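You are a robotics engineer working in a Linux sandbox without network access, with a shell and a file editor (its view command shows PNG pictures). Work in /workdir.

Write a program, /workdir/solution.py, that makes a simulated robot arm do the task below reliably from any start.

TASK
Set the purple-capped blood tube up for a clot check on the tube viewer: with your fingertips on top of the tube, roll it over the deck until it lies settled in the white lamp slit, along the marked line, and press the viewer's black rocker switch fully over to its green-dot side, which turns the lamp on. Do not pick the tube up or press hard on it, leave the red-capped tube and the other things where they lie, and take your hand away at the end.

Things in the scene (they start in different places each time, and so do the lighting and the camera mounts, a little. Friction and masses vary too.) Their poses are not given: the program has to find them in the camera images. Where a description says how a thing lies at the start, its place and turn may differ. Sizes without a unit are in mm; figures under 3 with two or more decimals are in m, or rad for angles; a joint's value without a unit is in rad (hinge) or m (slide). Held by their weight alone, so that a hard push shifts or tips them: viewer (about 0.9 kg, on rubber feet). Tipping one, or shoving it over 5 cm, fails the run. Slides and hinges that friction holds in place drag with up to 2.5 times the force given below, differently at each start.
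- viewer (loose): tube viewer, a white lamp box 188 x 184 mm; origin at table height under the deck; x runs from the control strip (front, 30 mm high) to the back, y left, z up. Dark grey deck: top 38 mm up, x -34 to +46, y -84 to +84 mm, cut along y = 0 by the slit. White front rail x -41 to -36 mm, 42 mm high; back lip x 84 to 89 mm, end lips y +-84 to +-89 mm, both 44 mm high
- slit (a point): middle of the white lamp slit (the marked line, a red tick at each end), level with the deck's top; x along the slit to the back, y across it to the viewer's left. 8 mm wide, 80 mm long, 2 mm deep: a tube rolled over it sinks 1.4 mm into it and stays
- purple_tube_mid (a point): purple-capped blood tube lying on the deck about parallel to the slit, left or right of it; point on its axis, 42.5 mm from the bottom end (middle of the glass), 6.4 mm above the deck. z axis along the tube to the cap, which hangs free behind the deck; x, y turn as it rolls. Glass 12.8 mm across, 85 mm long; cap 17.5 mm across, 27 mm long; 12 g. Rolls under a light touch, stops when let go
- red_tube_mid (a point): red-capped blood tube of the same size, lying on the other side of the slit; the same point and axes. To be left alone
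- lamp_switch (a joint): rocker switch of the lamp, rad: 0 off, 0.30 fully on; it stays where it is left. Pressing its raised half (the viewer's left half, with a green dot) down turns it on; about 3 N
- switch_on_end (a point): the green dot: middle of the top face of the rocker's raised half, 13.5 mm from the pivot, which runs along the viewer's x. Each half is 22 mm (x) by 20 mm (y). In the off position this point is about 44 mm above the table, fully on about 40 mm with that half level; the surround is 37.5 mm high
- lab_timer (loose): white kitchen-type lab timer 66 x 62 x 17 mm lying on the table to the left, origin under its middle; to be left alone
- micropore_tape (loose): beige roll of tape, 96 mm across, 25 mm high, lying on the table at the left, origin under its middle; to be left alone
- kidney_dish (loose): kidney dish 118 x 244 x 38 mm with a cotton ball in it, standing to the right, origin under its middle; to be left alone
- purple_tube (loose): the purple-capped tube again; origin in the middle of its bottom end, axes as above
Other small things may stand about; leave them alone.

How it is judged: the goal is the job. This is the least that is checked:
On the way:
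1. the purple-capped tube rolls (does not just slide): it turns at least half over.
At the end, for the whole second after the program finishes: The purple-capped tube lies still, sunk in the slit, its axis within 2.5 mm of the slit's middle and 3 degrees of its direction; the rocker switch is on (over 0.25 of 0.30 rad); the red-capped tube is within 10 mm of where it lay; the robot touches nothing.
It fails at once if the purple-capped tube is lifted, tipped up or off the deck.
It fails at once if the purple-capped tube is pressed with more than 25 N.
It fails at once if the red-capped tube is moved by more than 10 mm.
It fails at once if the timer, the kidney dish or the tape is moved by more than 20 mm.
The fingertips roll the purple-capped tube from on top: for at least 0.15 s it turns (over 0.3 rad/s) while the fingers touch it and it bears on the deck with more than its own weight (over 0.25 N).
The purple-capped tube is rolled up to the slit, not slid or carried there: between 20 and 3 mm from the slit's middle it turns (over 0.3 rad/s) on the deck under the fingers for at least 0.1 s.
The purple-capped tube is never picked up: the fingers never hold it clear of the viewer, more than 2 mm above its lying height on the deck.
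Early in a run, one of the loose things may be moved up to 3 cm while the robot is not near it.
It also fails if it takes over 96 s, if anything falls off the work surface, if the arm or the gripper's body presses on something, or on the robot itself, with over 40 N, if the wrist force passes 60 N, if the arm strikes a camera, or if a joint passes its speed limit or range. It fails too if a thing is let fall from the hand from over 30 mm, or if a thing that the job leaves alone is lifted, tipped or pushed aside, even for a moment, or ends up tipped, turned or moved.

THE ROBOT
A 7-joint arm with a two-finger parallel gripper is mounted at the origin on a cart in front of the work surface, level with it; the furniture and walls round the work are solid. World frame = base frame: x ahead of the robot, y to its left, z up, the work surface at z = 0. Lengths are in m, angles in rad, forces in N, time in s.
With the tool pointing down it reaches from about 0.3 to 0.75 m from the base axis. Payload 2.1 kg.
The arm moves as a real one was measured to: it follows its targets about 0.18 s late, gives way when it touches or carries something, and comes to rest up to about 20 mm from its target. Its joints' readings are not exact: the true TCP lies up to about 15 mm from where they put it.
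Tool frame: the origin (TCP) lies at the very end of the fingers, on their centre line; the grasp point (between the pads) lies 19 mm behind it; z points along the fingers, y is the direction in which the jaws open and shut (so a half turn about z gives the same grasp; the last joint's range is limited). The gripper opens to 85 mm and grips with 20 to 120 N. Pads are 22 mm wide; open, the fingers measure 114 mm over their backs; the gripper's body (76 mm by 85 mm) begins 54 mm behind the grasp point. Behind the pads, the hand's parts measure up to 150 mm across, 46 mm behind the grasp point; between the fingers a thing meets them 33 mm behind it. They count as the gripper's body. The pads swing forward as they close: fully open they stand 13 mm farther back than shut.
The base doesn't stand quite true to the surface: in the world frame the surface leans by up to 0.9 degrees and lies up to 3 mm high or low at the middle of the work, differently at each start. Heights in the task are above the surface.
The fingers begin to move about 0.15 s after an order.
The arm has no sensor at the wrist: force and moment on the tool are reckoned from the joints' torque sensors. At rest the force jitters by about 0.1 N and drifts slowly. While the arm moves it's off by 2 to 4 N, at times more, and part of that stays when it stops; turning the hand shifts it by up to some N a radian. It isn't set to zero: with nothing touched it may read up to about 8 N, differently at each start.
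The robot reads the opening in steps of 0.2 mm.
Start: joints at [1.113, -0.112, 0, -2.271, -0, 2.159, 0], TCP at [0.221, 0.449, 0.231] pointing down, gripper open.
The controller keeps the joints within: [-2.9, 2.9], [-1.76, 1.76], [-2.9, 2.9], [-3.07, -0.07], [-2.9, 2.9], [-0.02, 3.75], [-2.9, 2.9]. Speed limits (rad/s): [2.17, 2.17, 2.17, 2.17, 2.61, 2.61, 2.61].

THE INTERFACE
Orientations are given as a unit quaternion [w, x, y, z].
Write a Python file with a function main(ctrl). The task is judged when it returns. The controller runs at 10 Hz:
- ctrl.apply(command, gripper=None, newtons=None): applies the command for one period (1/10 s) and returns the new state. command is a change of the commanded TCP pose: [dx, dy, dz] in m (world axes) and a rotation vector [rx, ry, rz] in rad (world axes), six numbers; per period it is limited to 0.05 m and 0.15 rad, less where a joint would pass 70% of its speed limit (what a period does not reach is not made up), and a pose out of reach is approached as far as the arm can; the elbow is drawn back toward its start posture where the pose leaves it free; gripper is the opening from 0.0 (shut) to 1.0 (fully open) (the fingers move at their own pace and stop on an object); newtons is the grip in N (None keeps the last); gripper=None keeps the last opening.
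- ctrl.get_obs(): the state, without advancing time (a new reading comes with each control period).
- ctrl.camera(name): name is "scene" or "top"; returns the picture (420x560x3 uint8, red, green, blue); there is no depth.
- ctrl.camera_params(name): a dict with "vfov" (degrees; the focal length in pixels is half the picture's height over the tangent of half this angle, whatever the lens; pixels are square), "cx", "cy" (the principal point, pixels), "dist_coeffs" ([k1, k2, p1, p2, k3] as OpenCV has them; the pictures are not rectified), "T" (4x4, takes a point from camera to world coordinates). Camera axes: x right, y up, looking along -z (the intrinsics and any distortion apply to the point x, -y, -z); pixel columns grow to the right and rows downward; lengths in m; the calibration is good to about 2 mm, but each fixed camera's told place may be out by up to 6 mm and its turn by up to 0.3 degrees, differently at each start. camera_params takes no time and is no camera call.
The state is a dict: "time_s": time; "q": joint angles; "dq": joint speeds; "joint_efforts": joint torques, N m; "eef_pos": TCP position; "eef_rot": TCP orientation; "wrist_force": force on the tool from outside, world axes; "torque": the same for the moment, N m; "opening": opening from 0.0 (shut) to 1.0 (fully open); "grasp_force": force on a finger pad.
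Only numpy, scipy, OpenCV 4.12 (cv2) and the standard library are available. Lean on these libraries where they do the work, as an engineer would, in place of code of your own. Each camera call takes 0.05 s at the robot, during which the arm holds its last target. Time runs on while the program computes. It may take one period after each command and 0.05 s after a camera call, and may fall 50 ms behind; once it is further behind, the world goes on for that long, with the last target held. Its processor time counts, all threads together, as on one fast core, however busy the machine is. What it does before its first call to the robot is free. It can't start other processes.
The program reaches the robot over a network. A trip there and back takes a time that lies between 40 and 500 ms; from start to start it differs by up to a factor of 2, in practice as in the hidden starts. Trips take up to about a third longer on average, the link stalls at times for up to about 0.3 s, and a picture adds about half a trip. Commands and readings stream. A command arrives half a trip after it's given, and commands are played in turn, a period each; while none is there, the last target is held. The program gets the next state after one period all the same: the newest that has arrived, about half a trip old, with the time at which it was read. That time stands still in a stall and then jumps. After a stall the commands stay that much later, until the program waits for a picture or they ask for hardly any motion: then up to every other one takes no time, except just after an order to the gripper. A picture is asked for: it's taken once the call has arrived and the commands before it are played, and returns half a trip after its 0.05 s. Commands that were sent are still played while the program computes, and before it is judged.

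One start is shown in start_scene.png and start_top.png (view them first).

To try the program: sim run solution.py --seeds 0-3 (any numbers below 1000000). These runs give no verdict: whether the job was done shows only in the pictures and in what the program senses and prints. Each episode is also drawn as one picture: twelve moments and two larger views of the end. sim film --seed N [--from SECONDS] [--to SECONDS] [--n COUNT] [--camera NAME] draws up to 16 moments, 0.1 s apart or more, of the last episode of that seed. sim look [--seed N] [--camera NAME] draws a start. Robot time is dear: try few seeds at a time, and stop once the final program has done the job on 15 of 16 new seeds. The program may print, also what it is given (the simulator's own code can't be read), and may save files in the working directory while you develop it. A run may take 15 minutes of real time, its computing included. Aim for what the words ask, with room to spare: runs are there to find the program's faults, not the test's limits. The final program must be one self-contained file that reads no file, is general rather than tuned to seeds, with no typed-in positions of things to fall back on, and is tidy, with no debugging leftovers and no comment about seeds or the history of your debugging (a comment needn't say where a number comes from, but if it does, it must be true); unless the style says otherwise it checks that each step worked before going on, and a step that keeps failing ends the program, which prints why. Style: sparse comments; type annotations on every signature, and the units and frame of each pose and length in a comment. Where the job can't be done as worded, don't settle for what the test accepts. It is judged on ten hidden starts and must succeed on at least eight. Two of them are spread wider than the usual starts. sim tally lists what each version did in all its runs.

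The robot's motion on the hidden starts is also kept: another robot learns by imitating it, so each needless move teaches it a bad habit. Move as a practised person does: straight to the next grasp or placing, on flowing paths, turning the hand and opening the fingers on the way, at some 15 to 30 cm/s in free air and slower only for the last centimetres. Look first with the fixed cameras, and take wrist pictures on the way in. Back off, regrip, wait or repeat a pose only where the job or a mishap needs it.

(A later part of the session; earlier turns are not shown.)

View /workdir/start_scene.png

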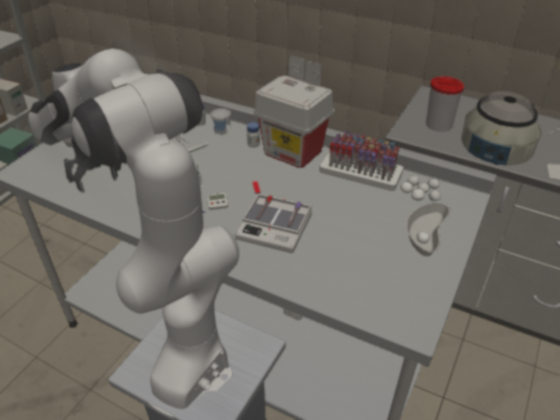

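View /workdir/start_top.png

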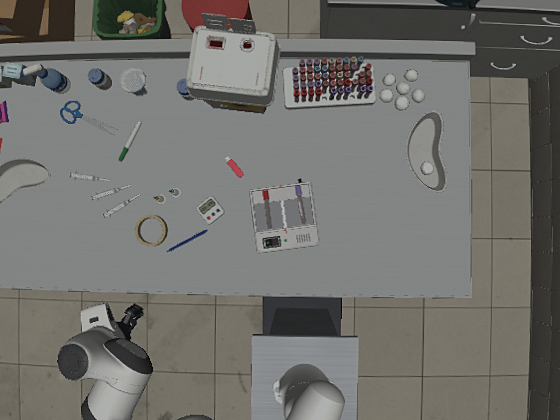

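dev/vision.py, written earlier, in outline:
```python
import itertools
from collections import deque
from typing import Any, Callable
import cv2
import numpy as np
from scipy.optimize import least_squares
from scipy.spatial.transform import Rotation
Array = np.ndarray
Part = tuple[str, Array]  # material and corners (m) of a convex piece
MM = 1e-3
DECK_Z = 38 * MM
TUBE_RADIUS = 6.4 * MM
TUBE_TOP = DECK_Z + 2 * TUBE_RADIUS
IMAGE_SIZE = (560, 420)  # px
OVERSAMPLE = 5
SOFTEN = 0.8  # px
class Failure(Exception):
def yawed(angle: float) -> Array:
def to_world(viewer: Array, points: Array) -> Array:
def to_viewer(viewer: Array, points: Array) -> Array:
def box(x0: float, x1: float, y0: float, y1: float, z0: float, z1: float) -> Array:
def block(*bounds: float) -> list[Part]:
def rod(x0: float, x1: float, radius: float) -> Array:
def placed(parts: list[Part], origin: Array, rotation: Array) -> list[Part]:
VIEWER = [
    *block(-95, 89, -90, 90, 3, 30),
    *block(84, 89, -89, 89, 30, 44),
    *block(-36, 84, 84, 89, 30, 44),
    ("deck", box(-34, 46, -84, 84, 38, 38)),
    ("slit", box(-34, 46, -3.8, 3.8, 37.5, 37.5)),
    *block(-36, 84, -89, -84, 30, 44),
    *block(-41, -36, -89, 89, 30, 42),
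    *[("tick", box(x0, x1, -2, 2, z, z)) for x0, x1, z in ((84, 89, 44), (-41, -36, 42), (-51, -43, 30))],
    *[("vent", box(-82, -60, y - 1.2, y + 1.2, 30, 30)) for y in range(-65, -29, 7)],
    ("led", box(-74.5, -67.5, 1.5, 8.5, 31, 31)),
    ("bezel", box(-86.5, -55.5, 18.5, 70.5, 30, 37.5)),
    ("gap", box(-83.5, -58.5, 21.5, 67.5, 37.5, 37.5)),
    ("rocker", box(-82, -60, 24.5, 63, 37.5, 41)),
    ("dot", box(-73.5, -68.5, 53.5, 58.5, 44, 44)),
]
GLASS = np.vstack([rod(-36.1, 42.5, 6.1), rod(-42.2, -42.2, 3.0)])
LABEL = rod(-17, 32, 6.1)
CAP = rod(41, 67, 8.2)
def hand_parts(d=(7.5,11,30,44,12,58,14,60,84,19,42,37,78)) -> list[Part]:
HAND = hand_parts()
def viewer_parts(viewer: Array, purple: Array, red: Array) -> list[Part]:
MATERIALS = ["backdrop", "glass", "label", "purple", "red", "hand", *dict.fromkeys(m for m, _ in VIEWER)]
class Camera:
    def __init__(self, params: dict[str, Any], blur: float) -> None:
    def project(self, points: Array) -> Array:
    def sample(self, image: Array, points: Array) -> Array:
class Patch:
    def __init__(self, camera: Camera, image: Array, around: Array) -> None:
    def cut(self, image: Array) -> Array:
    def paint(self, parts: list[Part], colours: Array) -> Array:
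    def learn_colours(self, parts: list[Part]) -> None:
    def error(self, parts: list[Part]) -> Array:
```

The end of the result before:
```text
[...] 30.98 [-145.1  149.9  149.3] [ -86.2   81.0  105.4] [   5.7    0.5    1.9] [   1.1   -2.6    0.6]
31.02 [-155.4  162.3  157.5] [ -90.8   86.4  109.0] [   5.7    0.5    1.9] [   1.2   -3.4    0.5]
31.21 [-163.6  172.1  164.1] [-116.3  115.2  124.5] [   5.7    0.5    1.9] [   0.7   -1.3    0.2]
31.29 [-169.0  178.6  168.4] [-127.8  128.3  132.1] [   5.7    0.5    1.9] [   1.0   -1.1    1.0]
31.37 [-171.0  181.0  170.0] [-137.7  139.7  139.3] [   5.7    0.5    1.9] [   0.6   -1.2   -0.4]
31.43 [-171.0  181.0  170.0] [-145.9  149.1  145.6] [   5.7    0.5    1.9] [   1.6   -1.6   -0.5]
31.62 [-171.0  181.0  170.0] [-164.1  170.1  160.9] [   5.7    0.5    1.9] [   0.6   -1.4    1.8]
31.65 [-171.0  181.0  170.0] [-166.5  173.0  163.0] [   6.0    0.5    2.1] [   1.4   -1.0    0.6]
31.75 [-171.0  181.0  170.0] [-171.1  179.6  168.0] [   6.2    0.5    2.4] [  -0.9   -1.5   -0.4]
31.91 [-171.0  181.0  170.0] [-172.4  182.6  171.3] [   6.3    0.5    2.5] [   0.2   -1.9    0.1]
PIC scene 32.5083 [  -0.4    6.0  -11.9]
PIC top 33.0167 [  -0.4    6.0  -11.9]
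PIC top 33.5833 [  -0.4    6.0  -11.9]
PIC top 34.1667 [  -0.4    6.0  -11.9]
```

```bash
cd /workdir; cat > dev/pics.py <<'E'
import sys,pickle,numpy as np
sys.path.insert(0,'dev')
from vision import *
rows=[]
for tag in sys.argv[1:]:
    d=pickle.load(open(f'data/r_{tag}.pkl','rb'));v=d['ev'][-1][-1]['viewer'];row=[]
    pics=[e for e in d['ev'] if e[0]=='c'][:-2]
    for e in pics:
        c=Camera(d[e[1]],1).project(to_world(v,np.array([0,0,.06 if e[1]=='scene' else .04])));u,w=c.astype(int)
        im=cv2.resize(e[3][w-42:w+42,u-42:u+42],(330,330),interpolation=cv2.INTER_CUBIC)*1.3
        im=im.clip(0,255).astype('u1');cv2.putText(im,f"{tag} {e[2]['time_s']:.1f}",(3,15),0,.5,(255,255,0));row.append(im)
    while len(row)%6:row.append(row[0]*0)
    rows+=[np.hstack(row[i:i+6]) for i in range(0,len(row),6)]
cv2.imwrite('z.png',np.vstack(rows)[...,::-1])
E
python3 dev/pics.py a_7
```

View /workdir/z.png

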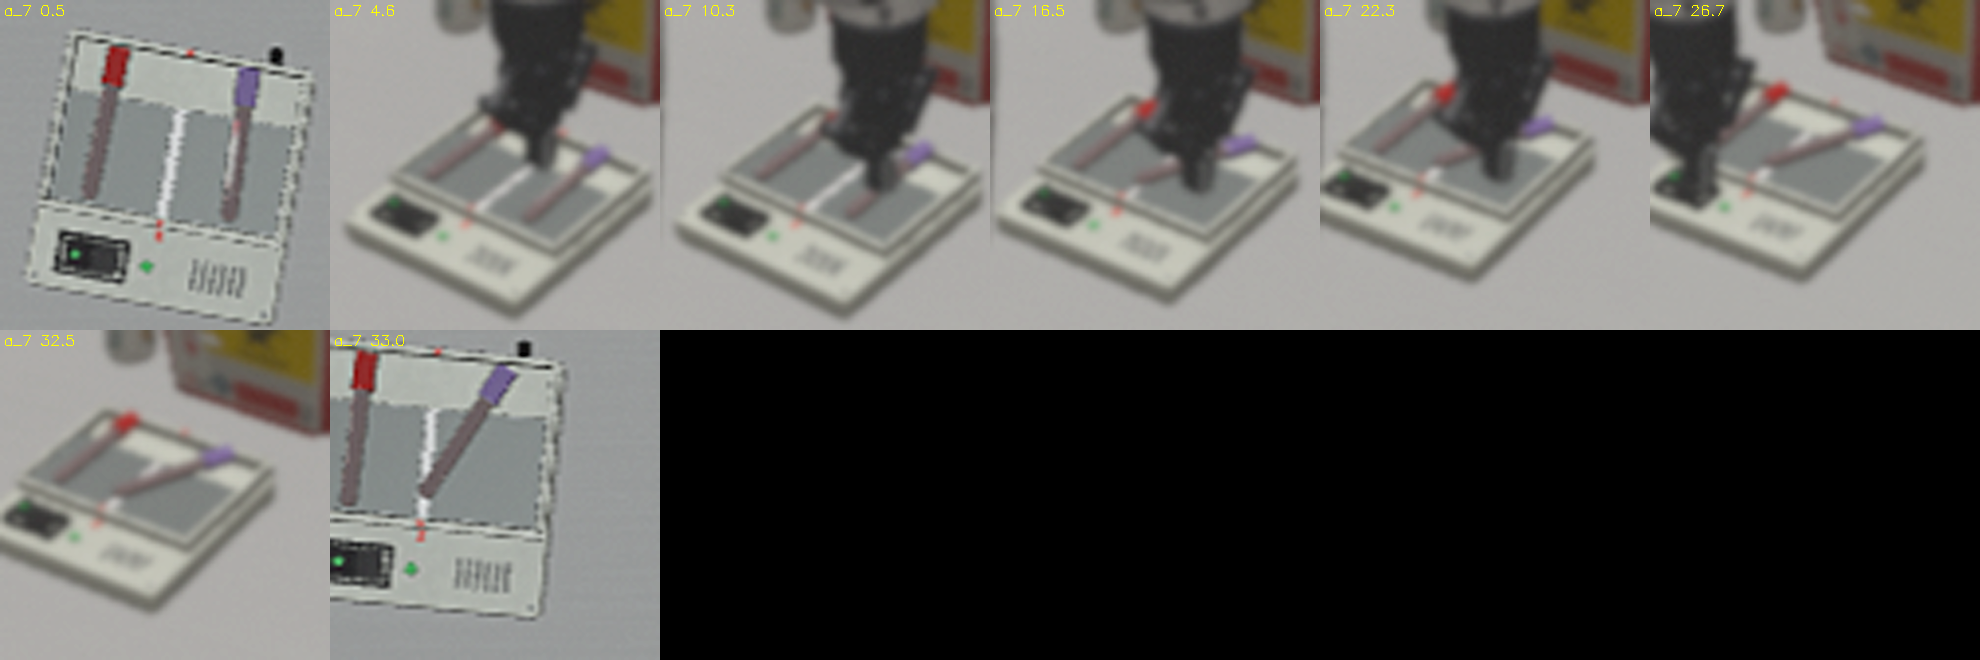

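```bash
cd /workdir; (cat dev/v1.py; cat <<'E'

def main(ctrl):
    import pickle
    arm=Arm(ctrl);bg=arm.picture('scene');P=[];L=[]
    ap=ctrl.apply
    p=np.array([.45,-.2,.09])
    Rz=lambda a:Rotation.from_euler('xz',[np.pi,np.radians(a)])
    arm.follow([(np.array([.42,0,.2]),2.2),(p,1.8)],Rz(125),overlap=1.)
    for a in (125,110,95,80,65,50,25,0,-30):
        arm.follow([(p,.8)],Rz(a))
        for i in range(6):arm.step(p)
        P.append((arm.picture('scene'),arm.state))
    pickle.dump(dict(bg=bg,P=P,scene=ctrl.camera_params('scene')),open('/workdir/data/cal.pkl','wb'))
E
) > dev/cal.py; sim run dev/cal.py --seeds 4; python3 -c "
import sys;sys.path.insert(0,'dev')
from vision import *
import pickle
d=pickle.load(open('data/cal.pkl','rb'));c=Camera(d['scene'],1);r=[]
for im,o in d['P']+[(d['bg'],d['P'][0][1])]:
  u,w=c.project(o['eef_pos']).astype(int);r.append(cv2.resize(im[w-45:w+15,u-30:u+30],(400,400),interpolation=cv2.INTER_CUBIC)*1.8)
cv2.imwrite('z.png',np.vstack([np.hstack(r[:5]),np.hstack(r[5:])])[...,::-1])"; which gcc cc g++ clang
```

View /workdir/z.png

```text
seed 4: ran (22.41 s)
  peaks (forces smoothed over 0.04 s; joint_speed as a share of its limit): {'wrist_N': 0.95, 'joint_speed': 0.54}
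seed 4 drawn, picture: /workdir/pics/film_4_4.png
1 run
[ WARN:0@0.745] global loadsave.cpp:1063 imwrite_ Unsupported depth image for selected encoder is fallbacked to CV_8U.
which: no gcc in (/usr/local/sbin:/usr/local/bin:/usr/sbin:/usr/bin:/sbin:/bin)
which: no cc in (/usr/local/sbin:/usr/local/bin:/usr/sbin:/usr/bin:/sbin:/bin)
which: no g++ in (/usr/local/sbin:/usr/local/bin:/usr/sbin:/usr/bin:/sbin:/bin)
which: no clang in (/usr/local/sbin:/usr/local/bin:/usr/sbin:/usr/bin:/sbin:/bin)
```

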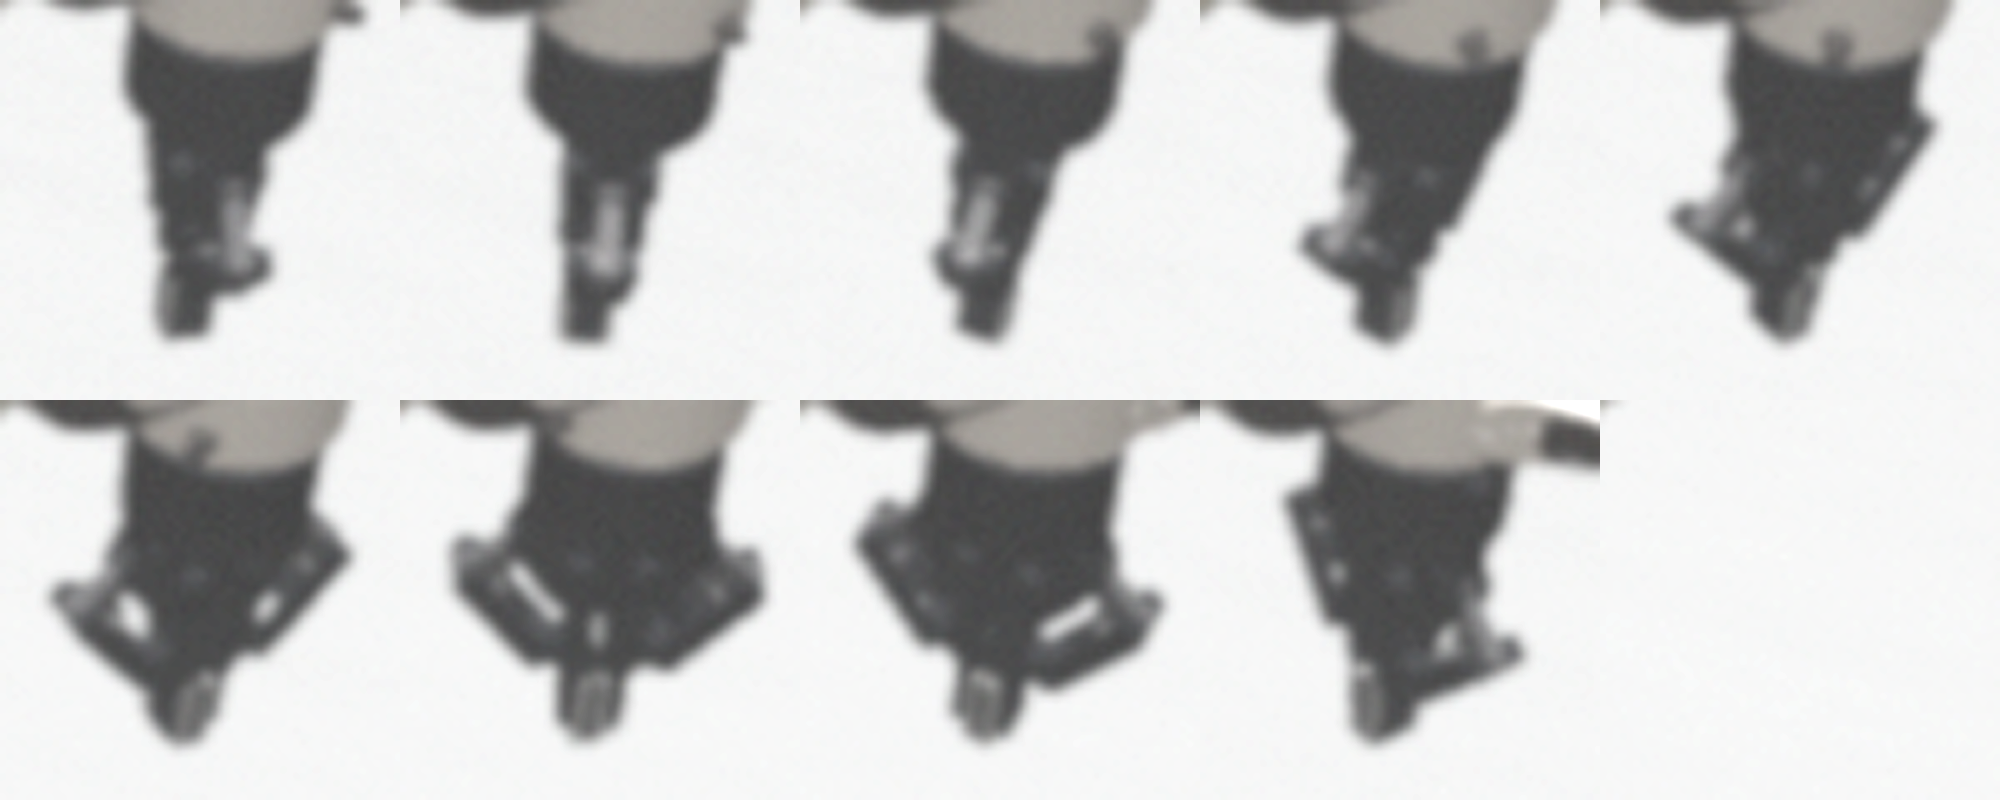

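```bash
cd /workdir; cat > dev/t4.py <<'E'
import os;os.environ['OPENBLAS_NUM_THREADS']='1'
import sys;sys.path.insert(0,'dev')
import vision
from vision import *
import pickle,time
vision.MATERIALS+=['pad','link']
np.set_printoptions(precision=1,suppress=True,linewidth=200)
d=pickle.load(open('data/cal.pkl','rb'));sc=Camera(d['scene'],1.25)
def bar(w,y0,s0,y1,s1,r0,r1):
    t=np.linspace(0,2*np.pi,8,endpoint=False)
    return np.array([(x,y+r*np.cos(a),-s+r*np.sin(a)) for x in(-w,w) for y,s,r in((y0,s0,r0),(y1,s1,r1)) for a in t])*MM
def hand(p,side):
    parts=[]
    for m in(1,-1):
        f=(1,m,1)
        parts+=[('hand',bar(*p[0:7])*f),('hand',bar(*p[7:14])*f),('hand',bar(*p[14:21])*f),('hand',bar(*p[21:28])*f)]
    parts+=[('hand',box(-p[28],p[28],-p[29],p[29],-120,-p[30])),('hand',rod(-165,-p[31],p[32])[:,::-1])]
    parts+=[('hand',np.vstack([box(-p[37],p[37],-p[33],p[33],0,0),box(-p[37],p[37],-p[34],p[34],-p[35],-45)]))]
    parts+=[('pad',box(side*p[37],side*p[37],-p[33],p[33],-p[36],0))]
    return parts
p0=np.array([7,10,40,28,52,6,6, 13,28,52,58,88,6,6, 6,55,88,30,108,6,8, 19,9,45,13,100,6,6, 30,25,85,118,38, 7,11,20,36,11.])
Ps=[];
for im,o in d['P']:
    Ps.append((Patch(sc,im,o['eef_pos']+box(-50,50,-60,60,-15,55)),o['eef_pos'],Rotation.from_quat(o['eef_rot'],scalar_first=True).as_matrix()))
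ray=Ps[0][1]-sc.position;ray/=np.linalg.norm(ray);a=np.cross(ray,[0,0,1]);a/=np.linalg.norm(a);pl=np.array([a,np.cross(a,ray)])
n=len(p0)
def parts(v,k):
    P,t,R=Ps[k];R=Rotation.from_rotvec(v[n+2:n+5]*.005).as_matrix()@R
    return placed(hand(v[:n],-np.sign(R[:,0]@ray)),t+(v[n:n+2]+v[n+5+2*k:n+7+2*k])@pl*MM,R)
v0=np.r_[p0,np.zeros(5+18)];v=v0.copy()
W=np.r_[np.ones(n)*4,0,0,10,10,10,np.ones(18)*100];W[37]=200
def err(v):return np.concatenate([Ps[k][0].error(parts(v,k)) for k in range(9)]+[W*(v-v0)])
def jac(v):return np.transpose([err(v+h)-err(v-h) for h in np.eye(len(v))/2])
for it in range(4):
    for k in range(9):Ps[k][0].learn_colours(parts(v,k))
    r=least_squares(err,v,jac,x_scale=3,max_nfev=6);v=r.x;print(r.cost,v)
print(v[:28].reshape(4,7),v[28:n],v[n:n+5],v[n+5:].reshape(9,2))
np.save('data/hand.npy',v)
out=[]
for k in range(9):
    p=Ps[k][0];m=p.paint(parts(v,k),p.colours);out.append(cv2.resize(np.vstack([p.seen,m,100+2*(p.seen-m)]),(220,700),interpolation=cv2.INTER_CUBIC))
cv2.imwrite('z.png',np.hstack(out)[...,::-1]*1.5)
E
time python3 dev/t4.py
```

View /workdir/z.png

```text
3812705.9340841956 [  5.2  -6.1  44.8  40.8  45.6  17.    0.7  11.7  31.1  63.1  54.8  86.8  10.    4.9  -1.   85.8  73.5  23.2 112.7  -0.9  14.4  14.5  14.6  62.8   8.4 108.2  12.2   8.6  16.9  29.4  99.7 129.9  37.7
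   5.2   9.8  25.9  43.4  11.2  -6.7  -9.6  -0.5  -0.6   5.1  -1.1   0.5  -0.7  -0.6   0.2  -0.2   0.7   0.1   0.4  -0.1  -0.3  -0.4  -0.1   0.3   0.8  -0.    0.    0.2]
2439195.8188874377 [  3.9  -5.7  44.7  38.3  45.6  16.7  -0.2  11.9  31.2  62.7  54.6  86.6   8.9   4.3  -0.7  86.   72.6  22.6 112.4  -0.2  12.7  14.2  14.4  62.6   8.2 108.2  12.2   8.4  16.   30.3  99.2 130.3  37.5
   5.5  10.9  25.5  43.3  10.8  -7.8 -10.    1.1   0.5   3.6  -1.2   0.5  -0.6  -0.2   0.3   0.1   0.6   0.3   0.2   0.   -0.3  -0.6  -0.2  -0.1   0.7  -0.5  -0.    0.1]
2066872.67686364 [  3.8  -5.7  44.7  38.2  45.7  16.7  -0.1  11.9  31.1  62.7  54.5  86.5   8.8   4.2   0.   85.8  72.6  22.5 112.4   0.   12.4  14.2  14.4  62.5   8.2 108.2  12.2   8.4  15.9  30.4  99.2 130.3  37.5
   5.6  10.9  25.5  43.3  10.7  -7.9 -10.    1.2   0.6   3.5  -1.3   0.5  -0.6  -0.2   0.3   0.1   0.6   0.3   0.2   0.1  -0.3  -0.6  -0.2  -0.1   0.7  -0.5  -0.    0.1]
1840456.078585961 [  3.3  -5.7  44.7  37.6  45.9  16.6   0.1  12.   31.2  62.5  54.4  86.5   8.4   4.1   0.1  84.6  72.6  22.  112.3  -0.   11.2  14.1  14.3  62.4   8.1 108.2  12.1   8.3  15.8  30.7  99.  130.2  37.5
   5.8  11.2  25.4  43.3  10.6  -8.1 -10.    1.6   0.6   3.1  -1.3   0.5  -0.6  -0.2   0.3   0.2   0.6   0.4   0.1   0.1  -0.2  -0.5  -0.2  -0.2   0.6  -0.6  -0.    0.1]
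[[  3.3  -5.7  44.7  37.6  45.9  16.6   0.1]
 [ 12.   31.2  62.5  54.4  86.5   8.4   4.1]
 [  0.1  84.6  72.6  22.  112.3  -0.   11.2]
 [ 14.1  14.3  62.4   8.1 108.2  12.1   8.3]] [ 15.8  30.7  99.  130.2  37.5   5.8  11.2  25.4  43.3  10.6] [ -8.1 -10.    1.6   0.6   3.1] [[-1.3  0.5]
 [-0.6 -0.2]
 [ 0.3  0.2]
 [ 0.6  0.4]
 [ 0.1  0.1]
 [-0.2 -0.5]
 [-0.2 -0.2]
 [ 0.6 -0.6]
 [-0.   0.1]]
[ WARN:0@49.394] global loadsave.cpp:1063 imwrite_ Unsupported depth image for selected encoder is fallbacked to CV_8U.

real	0m49.965s
user	0m46.707s
sys	0m3.114s
```

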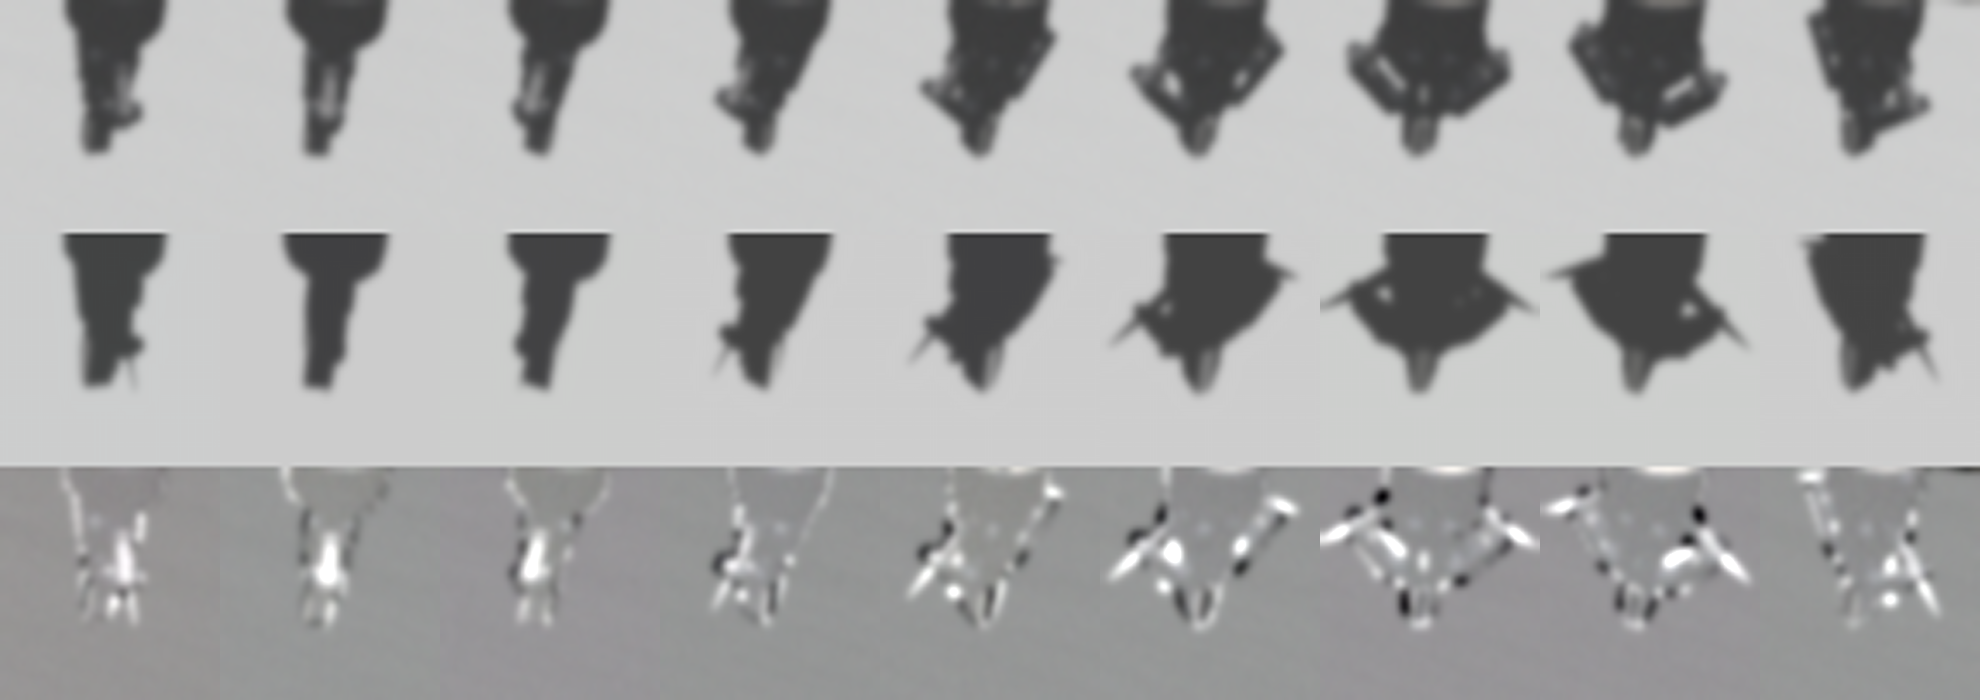

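```bash
cd /workdir; python3 - <<'E'
s=open('dev/t4.py').read()
s=s.replace("v0=np.r_[p0,np.zeros(5+18)];v=v0.copy()","v0=np.r_[p0,-8,-8,np.zeros(3+18)];v=v0.copy()")
s=s.replace("[7,10,40,28,52,6,6, 13,28,52,58,88,6,6, 6,55,88,30,108,6,8, 19,9,45,13,100,6,6, 30,25,85,118,38, 7,11,20,36,11.]","[7,10,50,25,54,6,6, 12,27,54,56,87,5,5, 5,52,95,30,108,6,7, 16,9,57,13,100,6,6, 17,30,97,128,37.5, 7,12,16,36,11.]")
s=s.replace("np.ones(n)*4","np.ones(n)*25").replace("range(4)","range(5)")
s=s.replace("    r=least_squares(err,v,jac,x_scale=3,max_nfev=6);v=r.x;print(r.cost,v)","""    if it==0:
        E=np.eye(len(v))[n:n+2];r=least_squares(lambda u:err(v+u@E),[0,0],lambda u:np.transpose([err(v+u@E+h)-err(v+u@E-h) for h in E/2]),x_scale=3);v=v+r.x@E;continue
    r=least_squares(err,v,jac,x_scale=1,max_nfev=8,loss='soft_l1',f_scale=15);v=r.x;print(r.cost)""")
s=s.replace("Camera(d['scene'],1.25)","Camera(d['scene'],1.2)")
open('dev/t4.py','w').write(s)
E
python3 dev/t4.py
```

View /workdir/z.png

```text
598978.4151103877
576316.3525779155
571539.0842462326
567121.4718659302
[[  7.4  10.5  46.9  26.   52.1   5.9   5.7]
 [ 11.8  26.4  53.8  56.2  89.4   6.    4. ]
 [  3.1  43.8  91.5  27.1 114.    3.   14.1]
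 [ 14.7   8.5  57.2  13.2 100.1   5.5  10.8]] [ 15.1  29.9  93.4 130.9  37.2   4.7  11.8  14.6  42.2   8.5] [ -9.2 -11.    3.6   1.8  -2. ] [[-1.3  0.4]
 [-0.2 -0.5]
 [ 0.2  0.5]
 [ 0.1  0.6]
 [-0.3  0. ]
 [-0.5 -0.3]
 [ 0.1 -0.1]
 [ 0.5 -0.5]
 [ 0.2  0.1]]
[ WARN:0@70.265] global loadsave.cpp:1063 imwrite_ Unsupported depth image for selected encoder is fallbacked to CV_8U.
```

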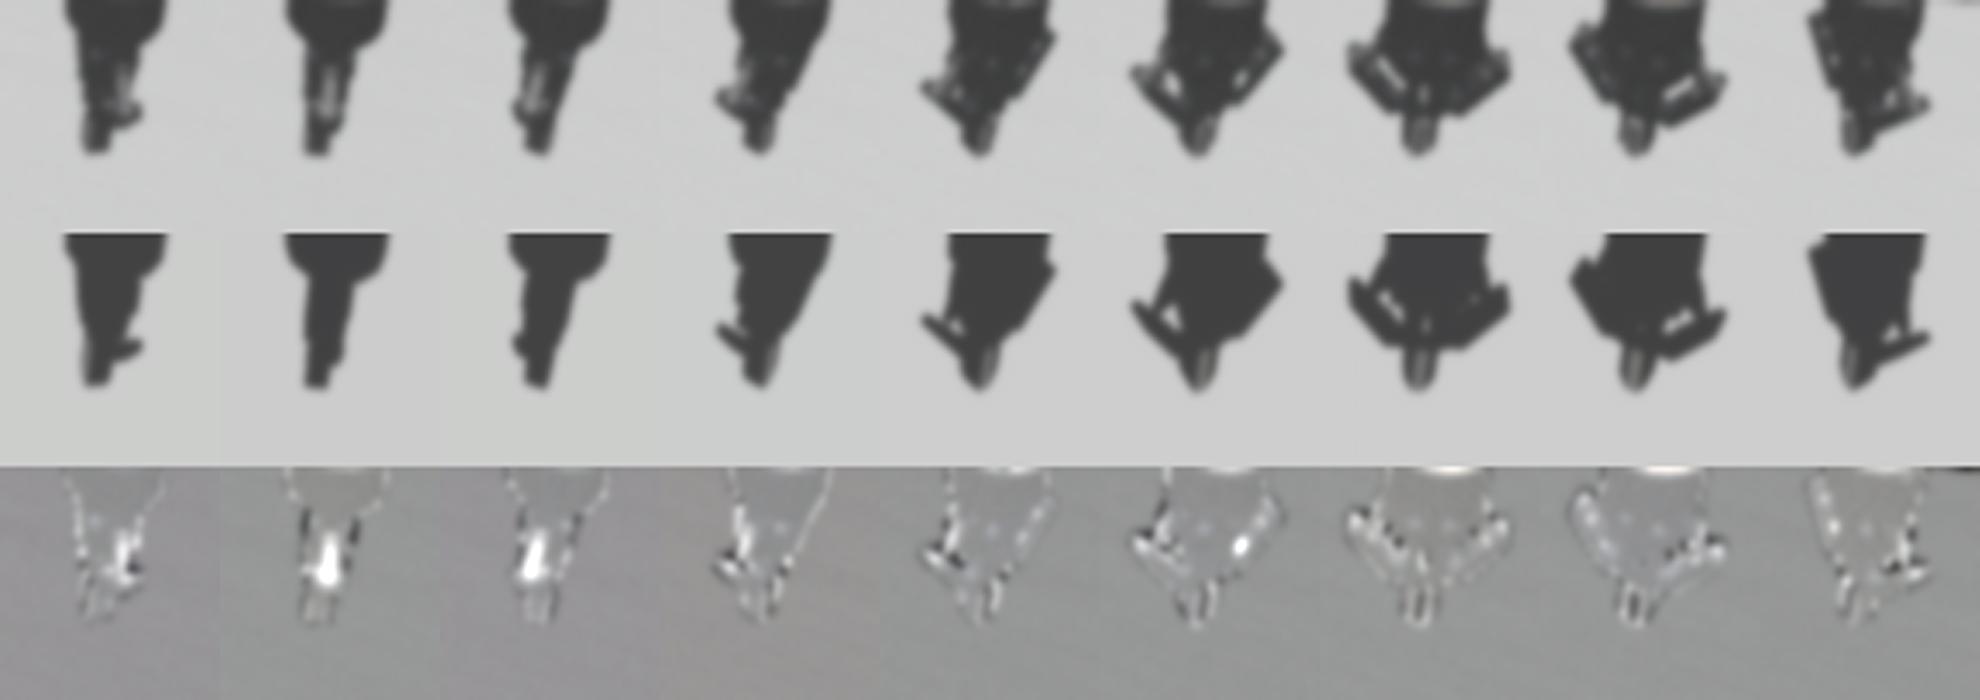

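```bash
cd /workdir; for g in 1.0 2.2; do sed "s/Ps.append((Patch(sc,im,/Ps.append((Patch(sc,255*(im\/190.)**$g*(1 if $g>1 else .745),/; s/'z.png'/'z_$g.png'/; s/data\/hand.npy/data\/hand_$g.npy/; s/^    parts+=\[('pad'.*/    parts+=[('pad',box(side*p[37],side*p[37],-p[38],p[38],-p[36],-1))]/; s/7,12,16,36,11.\]/7,12,16,36,11.,7]/; s/W\[37\]=200/W[37]=25/" dev/t4.py > dev/t4_$g.py; python3 dev/t4_$g.py > dev/o_$g.txt 2>&1 & done; wait; cat dev/o_*.txt; python3 -c "
import pickle,numpy as np
d=pickle.load(open('data/cal.pkl','rb'));np.set_printoptions(linewidth=200)
import sys;sys.path.insert(0,'dev')
from vision import *
im,o=d['P'][1];u,w=Camera(d['scene'],1).project(o['eef_pos']).astype(int);print(im[w-34:w+10,u-16:u+22,1])"
```

View /workdir/z_2.2.png

```text
[ WARN:0@54.131] global loadsave.cpp:1063 imwrite_ Unsupported depth image for selected encoder is fallbacked to CV_8U.
587187.8297732656
557677.837186921
558370.0900976246
550600.4783812098
[[  9.   10.6  44.7  27.2  53.4   4.1   6.1]
 [ 12.1  26.4  52.8  55.8  88.9   5.5   4.1]
 [  3.5  43.2  91.3  28.6 112.7   3.2  12.8]
 [ 15.4   9.3  63.4  12.   99.7   7.4   8.5]] [ 15.2  29.6  92.7 131.5  37.2   6.3  11.9  14.5  40.3   8.3   3.7] [-9.2 -9.7  4.3 -1.  -2.5] [[-1.4  0.3]
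 [-0.2 -0.7]
 [ 0.2  0.4]
 [ 0.2  0.5]
 [-0.3  0.1]
 [-0.5 -0.3]
 [ 0.  -0.2]
 [ 0.5 -0.6]
 [ 0.2  0. ]]
[ WARN:0@43.171] global loadsave.cpp:1063 imwrite_ Unsupported depth image for selected encoder is fallbacked to CV_8U.
498722.0378125388
464145.8666590651
463051.2161226242
463047.70376441197
[[  9.6   9.5  45.2  27.8  52.6   6.1   6.2]
 [ 12.4  26.3  51.5  55.5  87.9   6.5   5.8]
 [  5.2  43.   90.5  28.9 112.5   3.1  12.9]
 [ 16.1   9.1  59.   13.1  98.    6.5  10.6]] [ 16.1  29.8  91.  130.   38.2   7.2  12.8  14.2  38.7   9.    2.5] [-9.1 -9.8  3.5  1.4 -1.9] [[-1.4  0.1]
 [-0.3 -0.9]
 [ 0.2  0.2]
 [ 0.1  0.4]
 [-0.3  0. ]
 [-0.5 -0.2]
 [ 0.1  0. ]
 [ 0.4 -0.4]
 [ 0.2  0. ]]
[[137 136 135 ... 127 134 136]
 [137 137 135 ... 130 135 136]
 [137 136 134 ... 133 135 135]
 ...
 [137 135 137 ... 137 136 135]
 [137 137 137 ... 137 137 137]
 [137 135 136 ... 136 137 136]]
```

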